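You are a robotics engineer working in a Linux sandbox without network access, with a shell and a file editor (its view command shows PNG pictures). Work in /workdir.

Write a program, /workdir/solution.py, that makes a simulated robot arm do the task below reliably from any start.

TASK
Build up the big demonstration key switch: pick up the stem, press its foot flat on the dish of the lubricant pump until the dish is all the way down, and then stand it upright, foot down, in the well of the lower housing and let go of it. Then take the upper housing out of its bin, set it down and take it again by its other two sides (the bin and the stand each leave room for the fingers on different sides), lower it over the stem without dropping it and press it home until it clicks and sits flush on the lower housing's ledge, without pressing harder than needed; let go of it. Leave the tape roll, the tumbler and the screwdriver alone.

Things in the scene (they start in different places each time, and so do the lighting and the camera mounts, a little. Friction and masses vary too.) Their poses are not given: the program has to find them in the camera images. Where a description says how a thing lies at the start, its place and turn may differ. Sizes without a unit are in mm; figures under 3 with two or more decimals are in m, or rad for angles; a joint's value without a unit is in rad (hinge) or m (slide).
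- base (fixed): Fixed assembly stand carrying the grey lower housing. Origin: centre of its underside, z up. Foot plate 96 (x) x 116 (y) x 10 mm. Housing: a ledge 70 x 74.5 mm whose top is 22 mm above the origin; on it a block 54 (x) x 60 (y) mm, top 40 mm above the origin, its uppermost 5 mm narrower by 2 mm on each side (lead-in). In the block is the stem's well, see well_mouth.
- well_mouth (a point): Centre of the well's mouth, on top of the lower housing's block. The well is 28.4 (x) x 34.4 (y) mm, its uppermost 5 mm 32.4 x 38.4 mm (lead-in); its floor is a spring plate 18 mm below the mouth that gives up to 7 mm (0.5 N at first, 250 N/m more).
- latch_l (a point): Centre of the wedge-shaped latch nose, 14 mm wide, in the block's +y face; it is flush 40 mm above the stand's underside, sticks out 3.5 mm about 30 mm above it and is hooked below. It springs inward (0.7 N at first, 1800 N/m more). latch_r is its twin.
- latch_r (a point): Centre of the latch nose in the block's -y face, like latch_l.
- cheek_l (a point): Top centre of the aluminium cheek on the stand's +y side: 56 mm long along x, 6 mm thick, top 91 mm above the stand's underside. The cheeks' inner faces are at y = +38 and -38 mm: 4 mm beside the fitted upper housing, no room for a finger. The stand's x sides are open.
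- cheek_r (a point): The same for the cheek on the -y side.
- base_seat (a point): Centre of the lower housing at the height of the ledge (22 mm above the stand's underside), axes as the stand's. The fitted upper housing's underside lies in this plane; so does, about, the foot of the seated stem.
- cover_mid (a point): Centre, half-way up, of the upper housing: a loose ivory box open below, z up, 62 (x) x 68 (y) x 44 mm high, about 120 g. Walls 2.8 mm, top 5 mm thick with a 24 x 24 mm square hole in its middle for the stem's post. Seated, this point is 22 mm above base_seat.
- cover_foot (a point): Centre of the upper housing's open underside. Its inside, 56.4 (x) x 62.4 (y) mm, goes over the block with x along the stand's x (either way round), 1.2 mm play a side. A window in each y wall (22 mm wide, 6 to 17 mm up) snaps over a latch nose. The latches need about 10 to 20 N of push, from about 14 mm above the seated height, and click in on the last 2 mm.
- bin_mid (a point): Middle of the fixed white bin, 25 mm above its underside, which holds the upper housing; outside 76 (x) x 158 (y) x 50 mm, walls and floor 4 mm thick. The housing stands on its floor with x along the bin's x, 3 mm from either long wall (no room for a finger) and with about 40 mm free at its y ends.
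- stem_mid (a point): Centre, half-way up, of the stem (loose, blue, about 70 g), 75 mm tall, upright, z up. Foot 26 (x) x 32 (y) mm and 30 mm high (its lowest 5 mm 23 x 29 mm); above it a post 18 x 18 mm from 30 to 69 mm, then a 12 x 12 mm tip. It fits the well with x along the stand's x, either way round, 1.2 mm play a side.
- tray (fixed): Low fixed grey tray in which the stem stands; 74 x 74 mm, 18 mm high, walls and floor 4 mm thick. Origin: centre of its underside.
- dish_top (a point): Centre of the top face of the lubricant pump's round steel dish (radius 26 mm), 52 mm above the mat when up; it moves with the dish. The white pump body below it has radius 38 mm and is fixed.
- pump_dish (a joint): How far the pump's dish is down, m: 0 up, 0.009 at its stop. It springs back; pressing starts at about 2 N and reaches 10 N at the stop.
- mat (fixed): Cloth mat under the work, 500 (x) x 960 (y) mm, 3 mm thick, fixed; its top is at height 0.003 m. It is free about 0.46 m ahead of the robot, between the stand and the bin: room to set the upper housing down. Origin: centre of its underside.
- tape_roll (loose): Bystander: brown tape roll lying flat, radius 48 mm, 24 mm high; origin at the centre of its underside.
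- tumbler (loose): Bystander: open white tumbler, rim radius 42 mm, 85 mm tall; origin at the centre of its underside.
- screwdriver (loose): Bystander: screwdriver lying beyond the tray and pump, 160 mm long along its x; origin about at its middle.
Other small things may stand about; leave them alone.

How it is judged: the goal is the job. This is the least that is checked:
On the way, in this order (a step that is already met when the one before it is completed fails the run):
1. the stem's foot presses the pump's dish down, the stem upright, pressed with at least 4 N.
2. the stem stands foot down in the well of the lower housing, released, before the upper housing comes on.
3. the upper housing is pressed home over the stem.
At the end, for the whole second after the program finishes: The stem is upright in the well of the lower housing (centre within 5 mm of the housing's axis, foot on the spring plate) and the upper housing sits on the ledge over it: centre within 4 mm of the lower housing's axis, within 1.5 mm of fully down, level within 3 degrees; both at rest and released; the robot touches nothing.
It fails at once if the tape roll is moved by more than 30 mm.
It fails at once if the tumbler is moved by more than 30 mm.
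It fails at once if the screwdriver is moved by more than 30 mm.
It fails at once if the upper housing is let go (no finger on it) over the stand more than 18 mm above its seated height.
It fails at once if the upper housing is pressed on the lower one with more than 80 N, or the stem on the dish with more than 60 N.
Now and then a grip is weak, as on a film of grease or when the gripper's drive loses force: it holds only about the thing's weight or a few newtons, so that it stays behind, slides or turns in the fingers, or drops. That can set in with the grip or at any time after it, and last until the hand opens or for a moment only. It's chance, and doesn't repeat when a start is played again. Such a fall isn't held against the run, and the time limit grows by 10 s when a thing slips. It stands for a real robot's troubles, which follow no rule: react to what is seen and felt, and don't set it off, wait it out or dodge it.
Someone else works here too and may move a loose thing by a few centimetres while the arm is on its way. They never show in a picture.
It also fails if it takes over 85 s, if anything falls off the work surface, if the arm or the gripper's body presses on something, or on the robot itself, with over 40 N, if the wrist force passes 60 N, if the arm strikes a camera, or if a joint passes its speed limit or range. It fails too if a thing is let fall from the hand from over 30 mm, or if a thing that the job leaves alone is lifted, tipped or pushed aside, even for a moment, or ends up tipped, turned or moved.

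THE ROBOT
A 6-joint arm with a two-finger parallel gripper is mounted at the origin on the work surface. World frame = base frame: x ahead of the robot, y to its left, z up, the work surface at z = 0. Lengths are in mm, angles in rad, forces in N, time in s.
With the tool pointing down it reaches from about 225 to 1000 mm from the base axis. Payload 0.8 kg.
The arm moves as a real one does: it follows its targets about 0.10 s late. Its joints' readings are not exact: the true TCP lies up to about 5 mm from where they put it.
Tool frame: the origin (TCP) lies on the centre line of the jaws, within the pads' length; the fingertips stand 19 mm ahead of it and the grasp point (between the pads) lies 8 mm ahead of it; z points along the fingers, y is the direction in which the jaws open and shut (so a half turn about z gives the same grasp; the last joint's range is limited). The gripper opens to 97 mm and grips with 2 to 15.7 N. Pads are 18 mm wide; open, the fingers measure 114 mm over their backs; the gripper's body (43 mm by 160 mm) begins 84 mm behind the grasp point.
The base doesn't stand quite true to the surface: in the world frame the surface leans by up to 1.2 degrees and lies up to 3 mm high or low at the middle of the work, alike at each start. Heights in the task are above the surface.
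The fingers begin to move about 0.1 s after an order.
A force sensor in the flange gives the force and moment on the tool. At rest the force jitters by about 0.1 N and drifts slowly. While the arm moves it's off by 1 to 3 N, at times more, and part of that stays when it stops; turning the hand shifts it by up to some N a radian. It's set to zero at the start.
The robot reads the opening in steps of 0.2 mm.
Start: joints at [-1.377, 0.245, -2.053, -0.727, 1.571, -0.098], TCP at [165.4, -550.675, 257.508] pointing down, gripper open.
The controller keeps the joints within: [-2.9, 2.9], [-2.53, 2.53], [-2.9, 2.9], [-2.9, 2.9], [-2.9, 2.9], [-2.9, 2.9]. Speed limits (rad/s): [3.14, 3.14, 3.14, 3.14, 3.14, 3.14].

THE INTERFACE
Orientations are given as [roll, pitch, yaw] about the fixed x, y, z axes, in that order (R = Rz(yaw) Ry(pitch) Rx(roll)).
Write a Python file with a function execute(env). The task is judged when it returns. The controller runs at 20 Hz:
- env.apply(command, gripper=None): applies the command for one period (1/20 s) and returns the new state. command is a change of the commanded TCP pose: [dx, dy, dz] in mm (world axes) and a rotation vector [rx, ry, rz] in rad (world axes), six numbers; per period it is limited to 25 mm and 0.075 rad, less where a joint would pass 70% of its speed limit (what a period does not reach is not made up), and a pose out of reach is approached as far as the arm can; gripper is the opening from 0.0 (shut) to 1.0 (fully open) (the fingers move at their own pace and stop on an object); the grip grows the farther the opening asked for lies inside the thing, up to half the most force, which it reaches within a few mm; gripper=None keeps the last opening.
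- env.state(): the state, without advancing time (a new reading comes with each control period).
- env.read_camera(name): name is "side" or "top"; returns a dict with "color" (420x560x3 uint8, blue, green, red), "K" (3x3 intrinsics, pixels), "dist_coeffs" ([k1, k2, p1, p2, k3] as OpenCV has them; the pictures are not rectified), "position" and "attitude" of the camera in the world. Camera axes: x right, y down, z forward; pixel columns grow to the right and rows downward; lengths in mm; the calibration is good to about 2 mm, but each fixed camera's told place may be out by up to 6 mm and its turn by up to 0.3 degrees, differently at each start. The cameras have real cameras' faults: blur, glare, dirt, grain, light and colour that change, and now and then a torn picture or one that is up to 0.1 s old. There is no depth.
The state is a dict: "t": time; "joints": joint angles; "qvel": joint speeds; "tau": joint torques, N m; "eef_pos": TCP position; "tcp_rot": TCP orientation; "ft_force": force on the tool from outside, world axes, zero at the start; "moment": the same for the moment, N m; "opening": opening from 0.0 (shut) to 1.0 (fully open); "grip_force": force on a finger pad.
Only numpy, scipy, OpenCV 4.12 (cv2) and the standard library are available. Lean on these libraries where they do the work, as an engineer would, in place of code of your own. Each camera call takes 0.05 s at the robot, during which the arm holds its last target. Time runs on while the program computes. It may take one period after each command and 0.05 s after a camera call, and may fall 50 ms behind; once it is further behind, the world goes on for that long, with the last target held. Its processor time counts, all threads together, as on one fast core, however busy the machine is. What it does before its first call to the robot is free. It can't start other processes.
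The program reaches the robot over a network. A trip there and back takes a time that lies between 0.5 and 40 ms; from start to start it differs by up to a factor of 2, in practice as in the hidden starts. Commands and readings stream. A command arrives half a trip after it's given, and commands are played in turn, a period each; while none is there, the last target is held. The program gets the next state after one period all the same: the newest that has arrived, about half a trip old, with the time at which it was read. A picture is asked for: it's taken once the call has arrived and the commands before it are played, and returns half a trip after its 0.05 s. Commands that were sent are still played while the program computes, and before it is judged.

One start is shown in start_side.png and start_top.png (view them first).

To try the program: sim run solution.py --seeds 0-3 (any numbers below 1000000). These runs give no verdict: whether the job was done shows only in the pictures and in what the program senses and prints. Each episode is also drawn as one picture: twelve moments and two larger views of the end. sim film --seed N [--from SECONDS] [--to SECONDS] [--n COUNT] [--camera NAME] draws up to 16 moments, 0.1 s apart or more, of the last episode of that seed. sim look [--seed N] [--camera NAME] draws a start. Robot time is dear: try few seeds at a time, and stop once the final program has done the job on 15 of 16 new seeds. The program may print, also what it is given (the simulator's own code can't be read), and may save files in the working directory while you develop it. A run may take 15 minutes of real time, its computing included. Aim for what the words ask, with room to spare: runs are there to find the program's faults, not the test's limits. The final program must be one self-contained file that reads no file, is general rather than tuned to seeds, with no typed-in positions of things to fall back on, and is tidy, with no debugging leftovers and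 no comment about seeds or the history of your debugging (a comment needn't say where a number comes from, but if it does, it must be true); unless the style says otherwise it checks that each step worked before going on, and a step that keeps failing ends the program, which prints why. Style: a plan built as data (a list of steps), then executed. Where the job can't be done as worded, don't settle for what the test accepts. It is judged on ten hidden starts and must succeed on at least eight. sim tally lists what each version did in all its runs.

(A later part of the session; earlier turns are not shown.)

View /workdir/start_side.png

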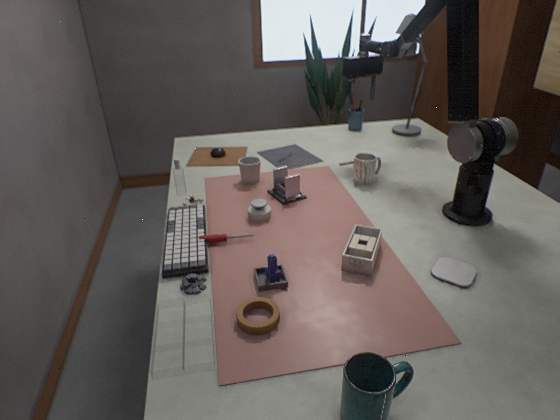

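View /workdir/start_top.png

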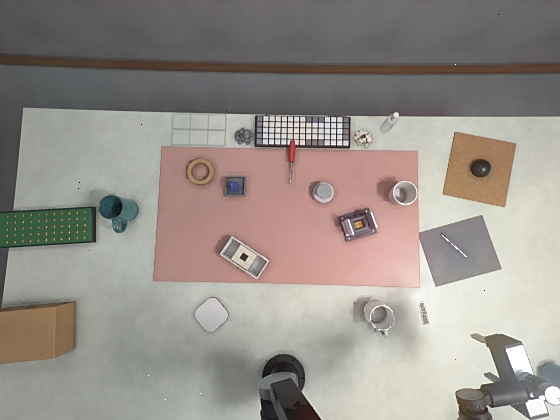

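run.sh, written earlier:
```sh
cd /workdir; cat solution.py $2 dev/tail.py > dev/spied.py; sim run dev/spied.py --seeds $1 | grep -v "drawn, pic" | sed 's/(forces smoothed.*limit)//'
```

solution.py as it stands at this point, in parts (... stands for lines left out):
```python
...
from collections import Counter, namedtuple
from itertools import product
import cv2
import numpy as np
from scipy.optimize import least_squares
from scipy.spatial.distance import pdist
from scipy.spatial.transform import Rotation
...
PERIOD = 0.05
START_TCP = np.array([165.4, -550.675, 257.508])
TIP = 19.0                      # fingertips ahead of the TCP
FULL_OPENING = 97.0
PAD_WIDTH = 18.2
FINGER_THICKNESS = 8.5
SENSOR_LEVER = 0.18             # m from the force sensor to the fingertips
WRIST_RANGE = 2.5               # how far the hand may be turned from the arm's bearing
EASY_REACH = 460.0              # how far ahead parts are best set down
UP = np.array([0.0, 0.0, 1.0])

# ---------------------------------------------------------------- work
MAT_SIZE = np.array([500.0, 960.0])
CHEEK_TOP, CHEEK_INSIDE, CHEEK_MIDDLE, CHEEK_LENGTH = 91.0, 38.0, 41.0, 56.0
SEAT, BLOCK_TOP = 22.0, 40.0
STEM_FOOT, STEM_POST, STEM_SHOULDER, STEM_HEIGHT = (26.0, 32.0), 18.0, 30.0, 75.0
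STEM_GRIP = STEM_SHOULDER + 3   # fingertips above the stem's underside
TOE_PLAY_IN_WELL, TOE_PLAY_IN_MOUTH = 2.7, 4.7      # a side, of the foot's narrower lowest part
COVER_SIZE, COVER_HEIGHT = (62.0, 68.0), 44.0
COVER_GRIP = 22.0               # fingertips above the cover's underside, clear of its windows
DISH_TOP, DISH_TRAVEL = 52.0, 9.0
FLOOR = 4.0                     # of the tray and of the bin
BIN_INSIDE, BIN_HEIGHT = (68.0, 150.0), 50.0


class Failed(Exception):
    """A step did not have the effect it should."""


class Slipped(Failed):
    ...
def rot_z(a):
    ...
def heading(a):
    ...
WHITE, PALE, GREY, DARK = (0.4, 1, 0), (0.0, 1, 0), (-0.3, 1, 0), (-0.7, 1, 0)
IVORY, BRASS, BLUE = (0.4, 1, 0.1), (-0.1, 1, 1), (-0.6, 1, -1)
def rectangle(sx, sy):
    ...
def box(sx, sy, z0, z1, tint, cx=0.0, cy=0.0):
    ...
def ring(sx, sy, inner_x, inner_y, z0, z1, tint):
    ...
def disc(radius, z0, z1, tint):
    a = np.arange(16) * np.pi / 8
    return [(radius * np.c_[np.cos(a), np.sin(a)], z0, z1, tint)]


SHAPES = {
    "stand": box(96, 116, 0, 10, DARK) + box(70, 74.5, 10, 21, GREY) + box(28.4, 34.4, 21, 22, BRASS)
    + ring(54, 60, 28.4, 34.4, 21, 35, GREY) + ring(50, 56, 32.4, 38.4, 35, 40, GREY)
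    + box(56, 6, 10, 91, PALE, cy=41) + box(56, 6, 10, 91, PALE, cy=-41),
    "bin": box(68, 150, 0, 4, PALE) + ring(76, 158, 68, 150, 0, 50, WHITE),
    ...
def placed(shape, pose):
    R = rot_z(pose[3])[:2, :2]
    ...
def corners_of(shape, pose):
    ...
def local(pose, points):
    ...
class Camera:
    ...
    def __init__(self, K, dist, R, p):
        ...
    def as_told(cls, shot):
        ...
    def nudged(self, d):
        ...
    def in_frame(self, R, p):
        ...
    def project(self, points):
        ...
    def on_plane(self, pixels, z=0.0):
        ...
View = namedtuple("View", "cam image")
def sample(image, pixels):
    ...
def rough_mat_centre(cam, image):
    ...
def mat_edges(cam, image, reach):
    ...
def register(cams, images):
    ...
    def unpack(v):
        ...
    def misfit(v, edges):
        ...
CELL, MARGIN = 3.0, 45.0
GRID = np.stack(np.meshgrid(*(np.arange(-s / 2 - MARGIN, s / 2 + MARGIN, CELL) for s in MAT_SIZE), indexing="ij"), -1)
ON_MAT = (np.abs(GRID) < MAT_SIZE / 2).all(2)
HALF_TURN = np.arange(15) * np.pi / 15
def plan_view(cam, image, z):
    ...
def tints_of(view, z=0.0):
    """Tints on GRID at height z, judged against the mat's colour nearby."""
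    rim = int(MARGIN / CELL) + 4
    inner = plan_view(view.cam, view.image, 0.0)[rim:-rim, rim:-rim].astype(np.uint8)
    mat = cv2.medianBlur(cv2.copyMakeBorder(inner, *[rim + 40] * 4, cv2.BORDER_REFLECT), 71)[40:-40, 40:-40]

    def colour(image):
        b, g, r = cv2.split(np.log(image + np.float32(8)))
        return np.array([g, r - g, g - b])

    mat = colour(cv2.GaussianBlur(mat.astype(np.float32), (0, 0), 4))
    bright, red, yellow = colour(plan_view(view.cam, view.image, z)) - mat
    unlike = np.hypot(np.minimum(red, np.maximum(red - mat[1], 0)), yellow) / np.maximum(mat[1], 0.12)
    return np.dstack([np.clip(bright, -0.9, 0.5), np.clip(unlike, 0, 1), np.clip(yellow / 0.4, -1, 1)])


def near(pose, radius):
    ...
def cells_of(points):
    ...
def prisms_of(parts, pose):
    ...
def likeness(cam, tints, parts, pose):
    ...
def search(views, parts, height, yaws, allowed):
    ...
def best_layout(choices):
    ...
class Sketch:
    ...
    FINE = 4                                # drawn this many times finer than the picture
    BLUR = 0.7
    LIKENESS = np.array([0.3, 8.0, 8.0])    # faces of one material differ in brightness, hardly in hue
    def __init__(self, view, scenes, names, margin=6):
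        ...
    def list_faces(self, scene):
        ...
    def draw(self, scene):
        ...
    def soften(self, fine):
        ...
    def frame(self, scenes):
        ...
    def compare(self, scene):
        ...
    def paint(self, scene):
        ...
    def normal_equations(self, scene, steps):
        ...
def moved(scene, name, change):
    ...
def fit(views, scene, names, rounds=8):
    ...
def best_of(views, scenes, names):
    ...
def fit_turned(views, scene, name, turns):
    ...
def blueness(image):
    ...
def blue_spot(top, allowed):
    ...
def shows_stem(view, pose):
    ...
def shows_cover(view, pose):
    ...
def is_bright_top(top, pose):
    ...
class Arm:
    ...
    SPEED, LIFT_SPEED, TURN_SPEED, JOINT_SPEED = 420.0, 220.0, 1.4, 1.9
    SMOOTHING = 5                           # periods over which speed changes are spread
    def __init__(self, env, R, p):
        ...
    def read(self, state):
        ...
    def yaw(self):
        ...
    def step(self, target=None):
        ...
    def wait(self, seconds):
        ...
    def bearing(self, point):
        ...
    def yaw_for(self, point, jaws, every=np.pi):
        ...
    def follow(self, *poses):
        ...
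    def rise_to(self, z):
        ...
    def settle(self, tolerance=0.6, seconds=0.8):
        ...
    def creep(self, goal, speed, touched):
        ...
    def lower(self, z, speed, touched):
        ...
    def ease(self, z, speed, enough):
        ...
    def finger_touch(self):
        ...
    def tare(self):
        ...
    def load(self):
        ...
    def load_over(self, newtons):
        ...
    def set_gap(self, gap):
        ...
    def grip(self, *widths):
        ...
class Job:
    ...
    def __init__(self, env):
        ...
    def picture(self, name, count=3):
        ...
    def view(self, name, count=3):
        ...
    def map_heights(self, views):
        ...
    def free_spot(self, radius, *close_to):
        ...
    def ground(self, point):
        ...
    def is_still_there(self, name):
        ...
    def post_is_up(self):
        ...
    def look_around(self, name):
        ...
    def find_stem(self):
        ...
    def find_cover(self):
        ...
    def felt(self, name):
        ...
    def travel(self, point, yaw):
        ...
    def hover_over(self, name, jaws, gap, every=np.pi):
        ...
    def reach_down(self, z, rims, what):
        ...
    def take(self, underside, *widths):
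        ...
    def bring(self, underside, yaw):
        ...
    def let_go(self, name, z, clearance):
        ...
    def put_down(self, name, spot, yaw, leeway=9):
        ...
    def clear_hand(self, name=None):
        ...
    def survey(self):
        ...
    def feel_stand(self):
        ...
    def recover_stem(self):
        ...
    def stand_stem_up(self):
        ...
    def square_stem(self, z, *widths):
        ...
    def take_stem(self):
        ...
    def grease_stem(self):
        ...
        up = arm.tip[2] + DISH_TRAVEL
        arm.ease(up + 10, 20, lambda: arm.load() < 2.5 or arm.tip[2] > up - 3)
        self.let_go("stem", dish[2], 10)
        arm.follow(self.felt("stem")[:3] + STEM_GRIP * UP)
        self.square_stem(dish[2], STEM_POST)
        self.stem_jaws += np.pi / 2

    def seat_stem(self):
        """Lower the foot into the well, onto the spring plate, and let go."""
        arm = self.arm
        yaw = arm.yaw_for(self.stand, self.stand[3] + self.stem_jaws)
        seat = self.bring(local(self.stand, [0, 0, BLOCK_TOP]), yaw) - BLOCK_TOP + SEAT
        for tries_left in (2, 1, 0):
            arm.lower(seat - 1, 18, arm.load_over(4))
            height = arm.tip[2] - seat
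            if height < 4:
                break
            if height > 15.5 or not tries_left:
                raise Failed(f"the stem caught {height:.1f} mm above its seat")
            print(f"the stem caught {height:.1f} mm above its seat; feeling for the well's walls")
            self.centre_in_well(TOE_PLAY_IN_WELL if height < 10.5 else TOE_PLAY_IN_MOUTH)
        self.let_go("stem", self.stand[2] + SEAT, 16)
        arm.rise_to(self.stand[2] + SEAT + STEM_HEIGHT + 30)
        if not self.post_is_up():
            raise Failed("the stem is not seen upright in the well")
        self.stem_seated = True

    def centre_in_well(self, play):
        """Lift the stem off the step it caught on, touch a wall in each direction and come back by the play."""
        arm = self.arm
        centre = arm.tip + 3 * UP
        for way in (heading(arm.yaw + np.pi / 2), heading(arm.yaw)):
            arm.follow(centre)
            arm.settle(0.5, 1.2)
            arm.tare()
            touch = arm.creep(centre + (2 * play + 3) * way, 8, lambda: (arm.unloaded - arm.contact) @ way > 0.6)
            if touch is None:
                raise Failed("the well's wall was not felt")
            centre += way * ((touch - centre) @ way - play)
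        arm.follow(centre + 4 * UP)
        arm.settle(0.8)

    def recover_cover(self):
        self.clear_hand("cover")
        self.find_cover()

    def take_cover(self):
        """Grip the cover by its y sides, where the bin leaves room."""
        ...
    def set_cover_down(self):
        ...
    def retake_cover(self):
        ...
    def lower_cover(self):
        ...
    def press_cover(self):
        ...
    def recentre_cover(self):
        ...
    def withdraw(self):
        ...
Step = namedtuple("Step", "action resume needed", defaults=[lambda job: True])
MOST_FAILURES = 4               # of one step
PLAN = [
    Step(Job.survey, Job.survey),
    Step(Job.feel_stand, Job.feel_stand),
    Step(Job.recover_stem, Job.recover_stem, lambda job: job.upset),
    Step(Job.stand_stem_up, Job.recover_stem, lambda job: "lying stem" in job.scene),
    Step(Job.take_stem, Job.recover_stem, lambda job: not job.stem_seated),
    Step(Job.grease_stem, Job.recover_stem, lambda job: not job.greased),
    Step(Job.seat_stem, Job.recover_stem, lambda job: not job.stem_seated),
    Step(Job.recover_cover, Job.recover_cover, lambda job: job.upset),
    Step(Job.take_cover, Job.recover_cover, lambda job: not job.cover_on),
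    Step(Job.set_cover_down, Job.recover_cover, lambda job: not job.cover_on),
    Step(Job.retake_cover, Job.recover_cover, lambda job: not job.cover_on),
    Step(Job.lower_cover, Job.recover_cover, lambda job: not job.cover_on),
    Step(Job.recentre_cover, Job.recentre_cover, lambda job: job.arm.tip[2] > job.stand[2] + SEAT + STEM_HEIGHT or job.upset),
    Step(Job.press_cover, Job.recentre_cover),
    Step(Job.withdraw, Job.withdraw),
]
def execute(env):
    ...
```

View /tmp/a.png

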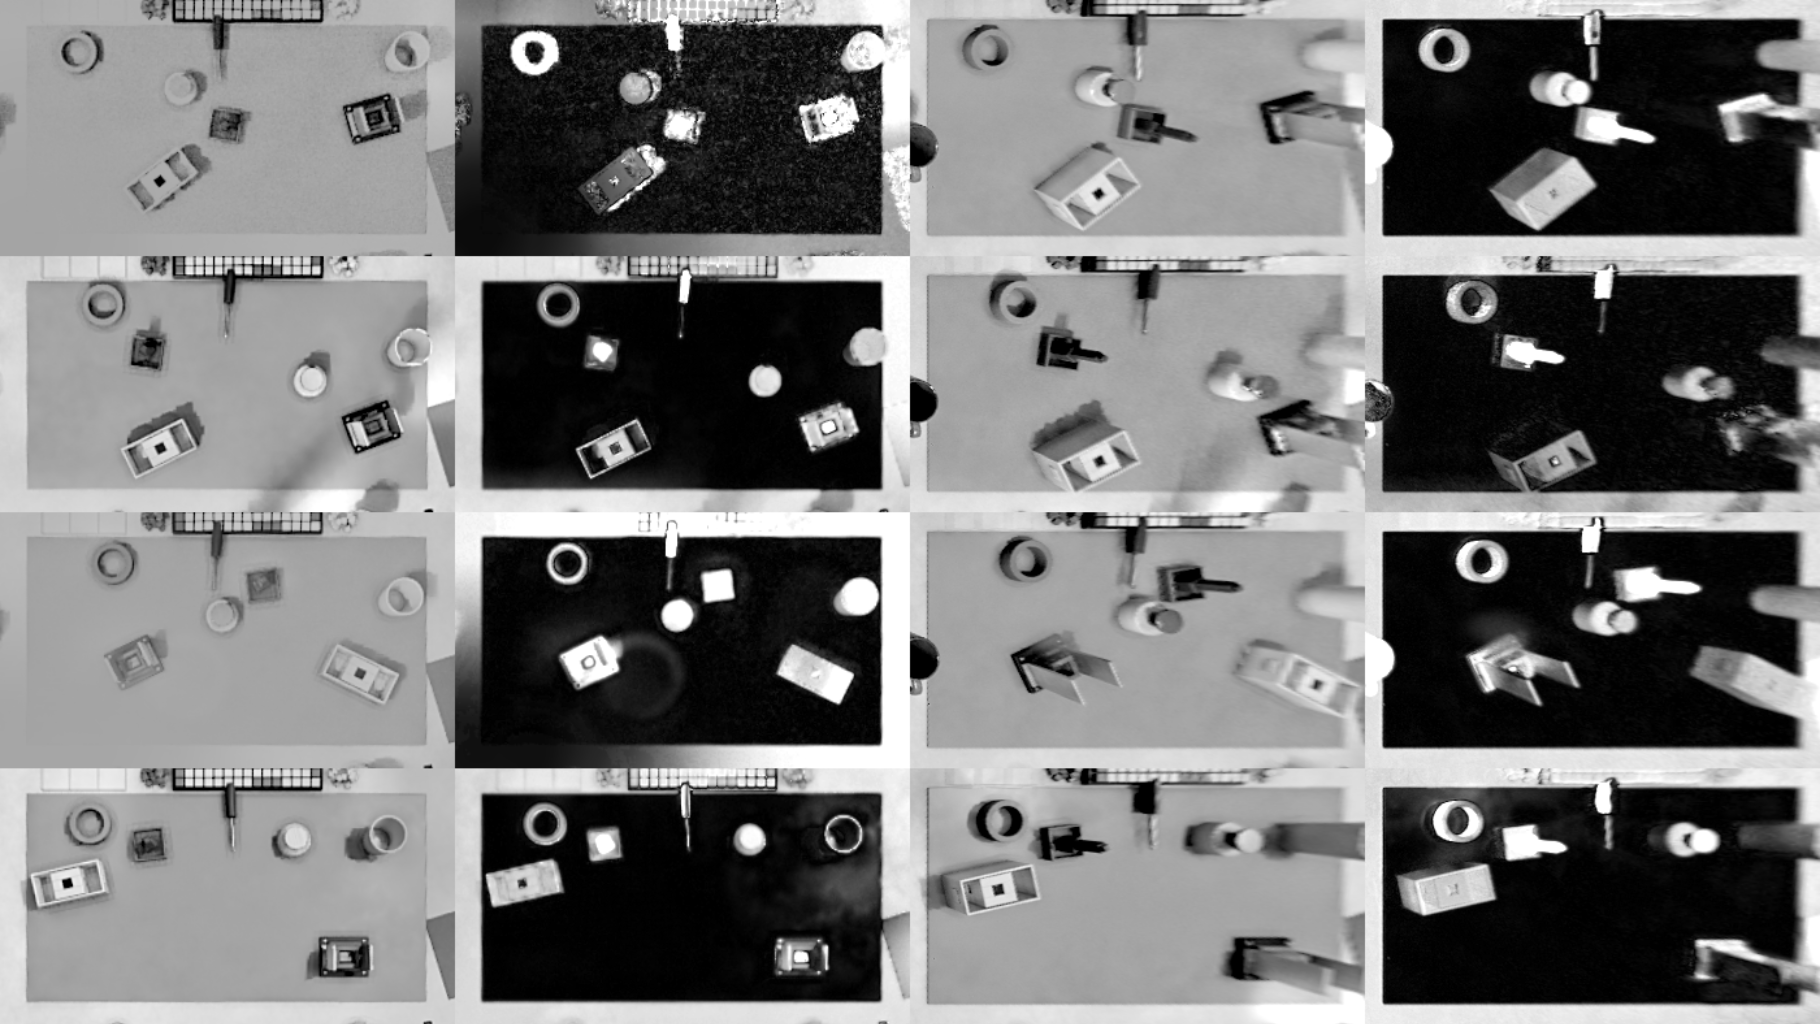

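```bash
cd /workdir; python3 - <<'E'
s=open('solution.py').read()
def rep(a,b):
    global s
    assert s.count(a)>=1,a
    s=s.replace(a,b)
def between(a,b,new):
    global s
    i=s.index(a);j=s.index(b,i) if b else len(s)
    s=s[:i]+new+s[j:]
rep("    unlike = np.hypot(np.minimum(red, np.maximum(red - mat[1], 0)), yellow) / np.maximum(mat[1], 0.12)\n",
"""    # shadows on an overexposed mat look redder than the mat, so only a large gain in red counts
    unlike = np.hypot(np.maximum(-red / np.maximum(mat[1], 0.1), 3 * (red - 0.3)).clip(0), yellow / 0.3)
""")
rep('"bin": box(68, 150, 0, 4, PALE)','"bin": box(68, 150, 0, 4, GREY)')
rep("TOE_PLAY_IN_WELL, TOE_PLAY_IN_MOUTH = 2.7, 4.7      # a side, of the foot's narrower lowest part\n","")
rep("BIN_INSIDE, BIN","WELL_AIMS = [(0, 0), (1.1, 1.1), (-1.1, -1.1), (1.1, -1.1), (-1.1, 1.1)]\nBIN_INSIDE, BIN")
between("    def seat_stem","    def recover_cover",'''    def seat_stem(self):
        """Lower the foot into the well and let go. If it catches on the last step, aim a little aside."""
        arm = self.arm
        yaw = arm.yaw_for(self.stand, self.stand[3] + self.stem_jaws)
        seat = self.bring(local(self.stand, [0, 0, BLOCK_TOP]), yaw) - BLOCK_TOP + SEAT
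        axis = arm.target[:2].copy()
        for aim in WELL_AIMS:
            # the arm holds its line only in a steady descent, so each try starts well above the step
            arm.follow(np.r_[arm.target[:2], seat + 28], axis + rot_z(self.stand[3])[:2, :2] @ aim)
            arm.lower(seat - 1, 18, arm.load_over(3))
            height = arm.tip[2] - seat
            if not 4 < height < 15.5:
                break
            print(f"the stem caught {height:.1f} mm above its seat")
        if height > 4:
            raise Failed("the stem does not go down into the well")
        self.let_go("stem", self.stand[2] + SEAT, 16)
        arm.rise_to(self.stand[2] + SEAT + STEM_HEIGHT + 30)
        if not self.post_is_up():
            raise Failed("the stem is not seen upright in the well")
        self.stem_seated = True

''')
open('solution.py','w').write(s)
E
cat > dev/inj2.py <<'E'

_ss=Job.seat_stem
def seat_stem(self):
    arm=self.arm
    yaw = arm.yaw_for(self.stand, self.stand[3] + self.stem_jaws)
    seat = self.bring(local(self.stand, [0, 0, BLOCK_TOP]), yaw) - BLOCK_TOP + SEAT
    arm.lower(seat+11,18,arm.load_over(3));arm.wait(.3);arm.tare();c=arm.target[:3].copy();out=[]
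    for way in (heading(arm.yaw + np.pi / 2), heading(arm.yaw)):
        r=[]
        for sg in (1,-1):
            t=arm.creep(c+sg*9*way,5,lambda:(arm.unloaded-arm.contact)@way*sg>0.5)
            r.append(np.nan if t is None else (t-c)@way)
            arm.follow(c);arm.settle(.3,1)
        out.append('%.2f (play %.2f)'%((r[0]+r[1])/2,(r[0]-r[1])/2))
    print('jaw dir',out[0],'| pad dir',out[1],'hand vs stand %.0f'%np.degrees(arm.yaw-self.stand[3]),'in hand',self.in_hand.round(1))
    _ss(self)
PLAN[6]=PLAN[6]._replace(action=seat_stem)
E
export OPENBLAS_NUM_THREADS=1; python3 dev/det.py | cut -c1-76,97-180 | awk '{print}' | sort -t'(' -k2 | egrep "464749|474779|461413|469456|492798|487701|False|not"; sh dev/run.sh 9,14-18 dev/inj2.py
```

```text
487701 0.52(0.34) 0.74(0.34) 0.68(0.11) 0.81(0.43) 0.32 [-154. -345.] 2.1s [yaw -0.0 [1.8 1.3 2.6] blue 0.36 hole 0.19 0.28 True True
461413 0.75(0.47) 0.67(0.35) 0.77(0.38) 0.82(0.45) 0.62 [ 137. -411.] 2.5s [yaw -0.2 [1.7 0.9 3. ] blue 0.37 hole 0.45 0.31 True True
474779 0.66(0.48) 0.50(0.43) 0.75(0.27) 0.80(0.55) 0.49 [  80. -414.] 2.2s [yaw 0.1 [0.5 0.6 2.5] blue 0.27 hole 0.33 0.30 True True
469456 0.61(0.50) 0.73(0.50) 0.82(0.35) 0.78(0.53) 0.65 [ 101. -423.] 2.3s [yaw 0.2 [1.7 0.5 0.8] blue 0.41 hole 0.46 0.26 True True
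492798 0.77(0.50) 0.87(0.59) 0.85(0.38) 0.90(0.60) 0.77 [  95. -399.] 1.6s [yaw 0.6 [0.8 0.4 0.3] blue 0.42 hole 0.51 0.36 True True
464749 0.65(0.58) 0.73(0.58) 0.81(0.38) 0.86(0.61) 0.68 [ 170. -411.] 2.3s [yaw 0.2 [0.9 0.8 0.5] blue 0.39 hole 0.35 0.25 True True
seed 9: ran (62.37 s, 1.27 s of it while the program computed)
  peaks : {'wrist_N': 16.41, 'joint_speed': 0.54}
  printed:
    jaw dir 0.73 (play 2.69) | pad dir 0.68 (play 2.55) hand vs stand -90 in hand [ -0.4   0.  -32.8]
    61.1 s: the switch is assembled
    log 464749 shift [-2.3 -5.1  6.4]
seed 14: ran (64.38 s, 1.72 s of it while the program computed)
  peaks : {'wrist_N': 17.71, 'joint_speed': 0.52}
  printed:
    jaw dir 0.47 (play 2.69) | pad dir 0.32 (play 2.63) hand vs stand -90 in hand [ -0.5   0.  -32.5]
    63.0 s: the switch is assembled
    log 485451 shift [-0.2 -2.4  3.3]
seed 15: ran (70.93 s, 1.19 s of it while the program computed)
  peaks : {'wrist_N': 31.11, 'joint_speed': 0.44}
  printed:
    jaw dir 0.52 (play 2.79) | pad dir 0.40 (play 2.64) hand vs stand 0 in hand [ -0.3  -0.  -32.9]
    45.5 s: take cover failed: a finger landed on the cover or the bin
    69.6 s: the switch is assembled
    log 461809 shift [ 5.  -1.6  3.2]
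seed 16: ran (67.25 s, 1.04 s of it while the program computed)
  peaks : {'wrist_N': 17.51, 'joint_speed': 0.44}
  printed:
    jaw dir 0.15 (play 2.71) | pad dir -0.30 (play 2.49) hand vs stand -90 in hand [ -0.3  -0.  -34.2]
    66.0 s: the switch is assembled
    log 465262 shift [3.1 5.6 3.2]
seed 17: ran (63.93 s, 1.23 s of it while the program computed)
  peaks : {'wrist_N': 17.73, 'joint_speed': 0.54}
  printed:
    jaw dir 0.39 (play 2.74) | pad dir -0.23 (play 2.62) hand vs stand -90 in hand [ -0.6   0.  -32.6]
    62.6 s: the switch is assembled
    log 492222 shift [ 6.1 -2.1  3.9]
seed 18: ran (63.19 s, 1.94 s of it while the program computed)
  peaks : {'wrist_N': 19.4, 'joint_speed': 0.45}
  printed:
    jaw dir 0.28 (play 2.66) | pad dir 0.45 (play 2.67) hand vs stand -90 in hand [ -0.6   0.  -32.4]
    61.8 s: the switch is assembled
    log 475018 shift [ 0.5 -6.   8. ]
6 run
```

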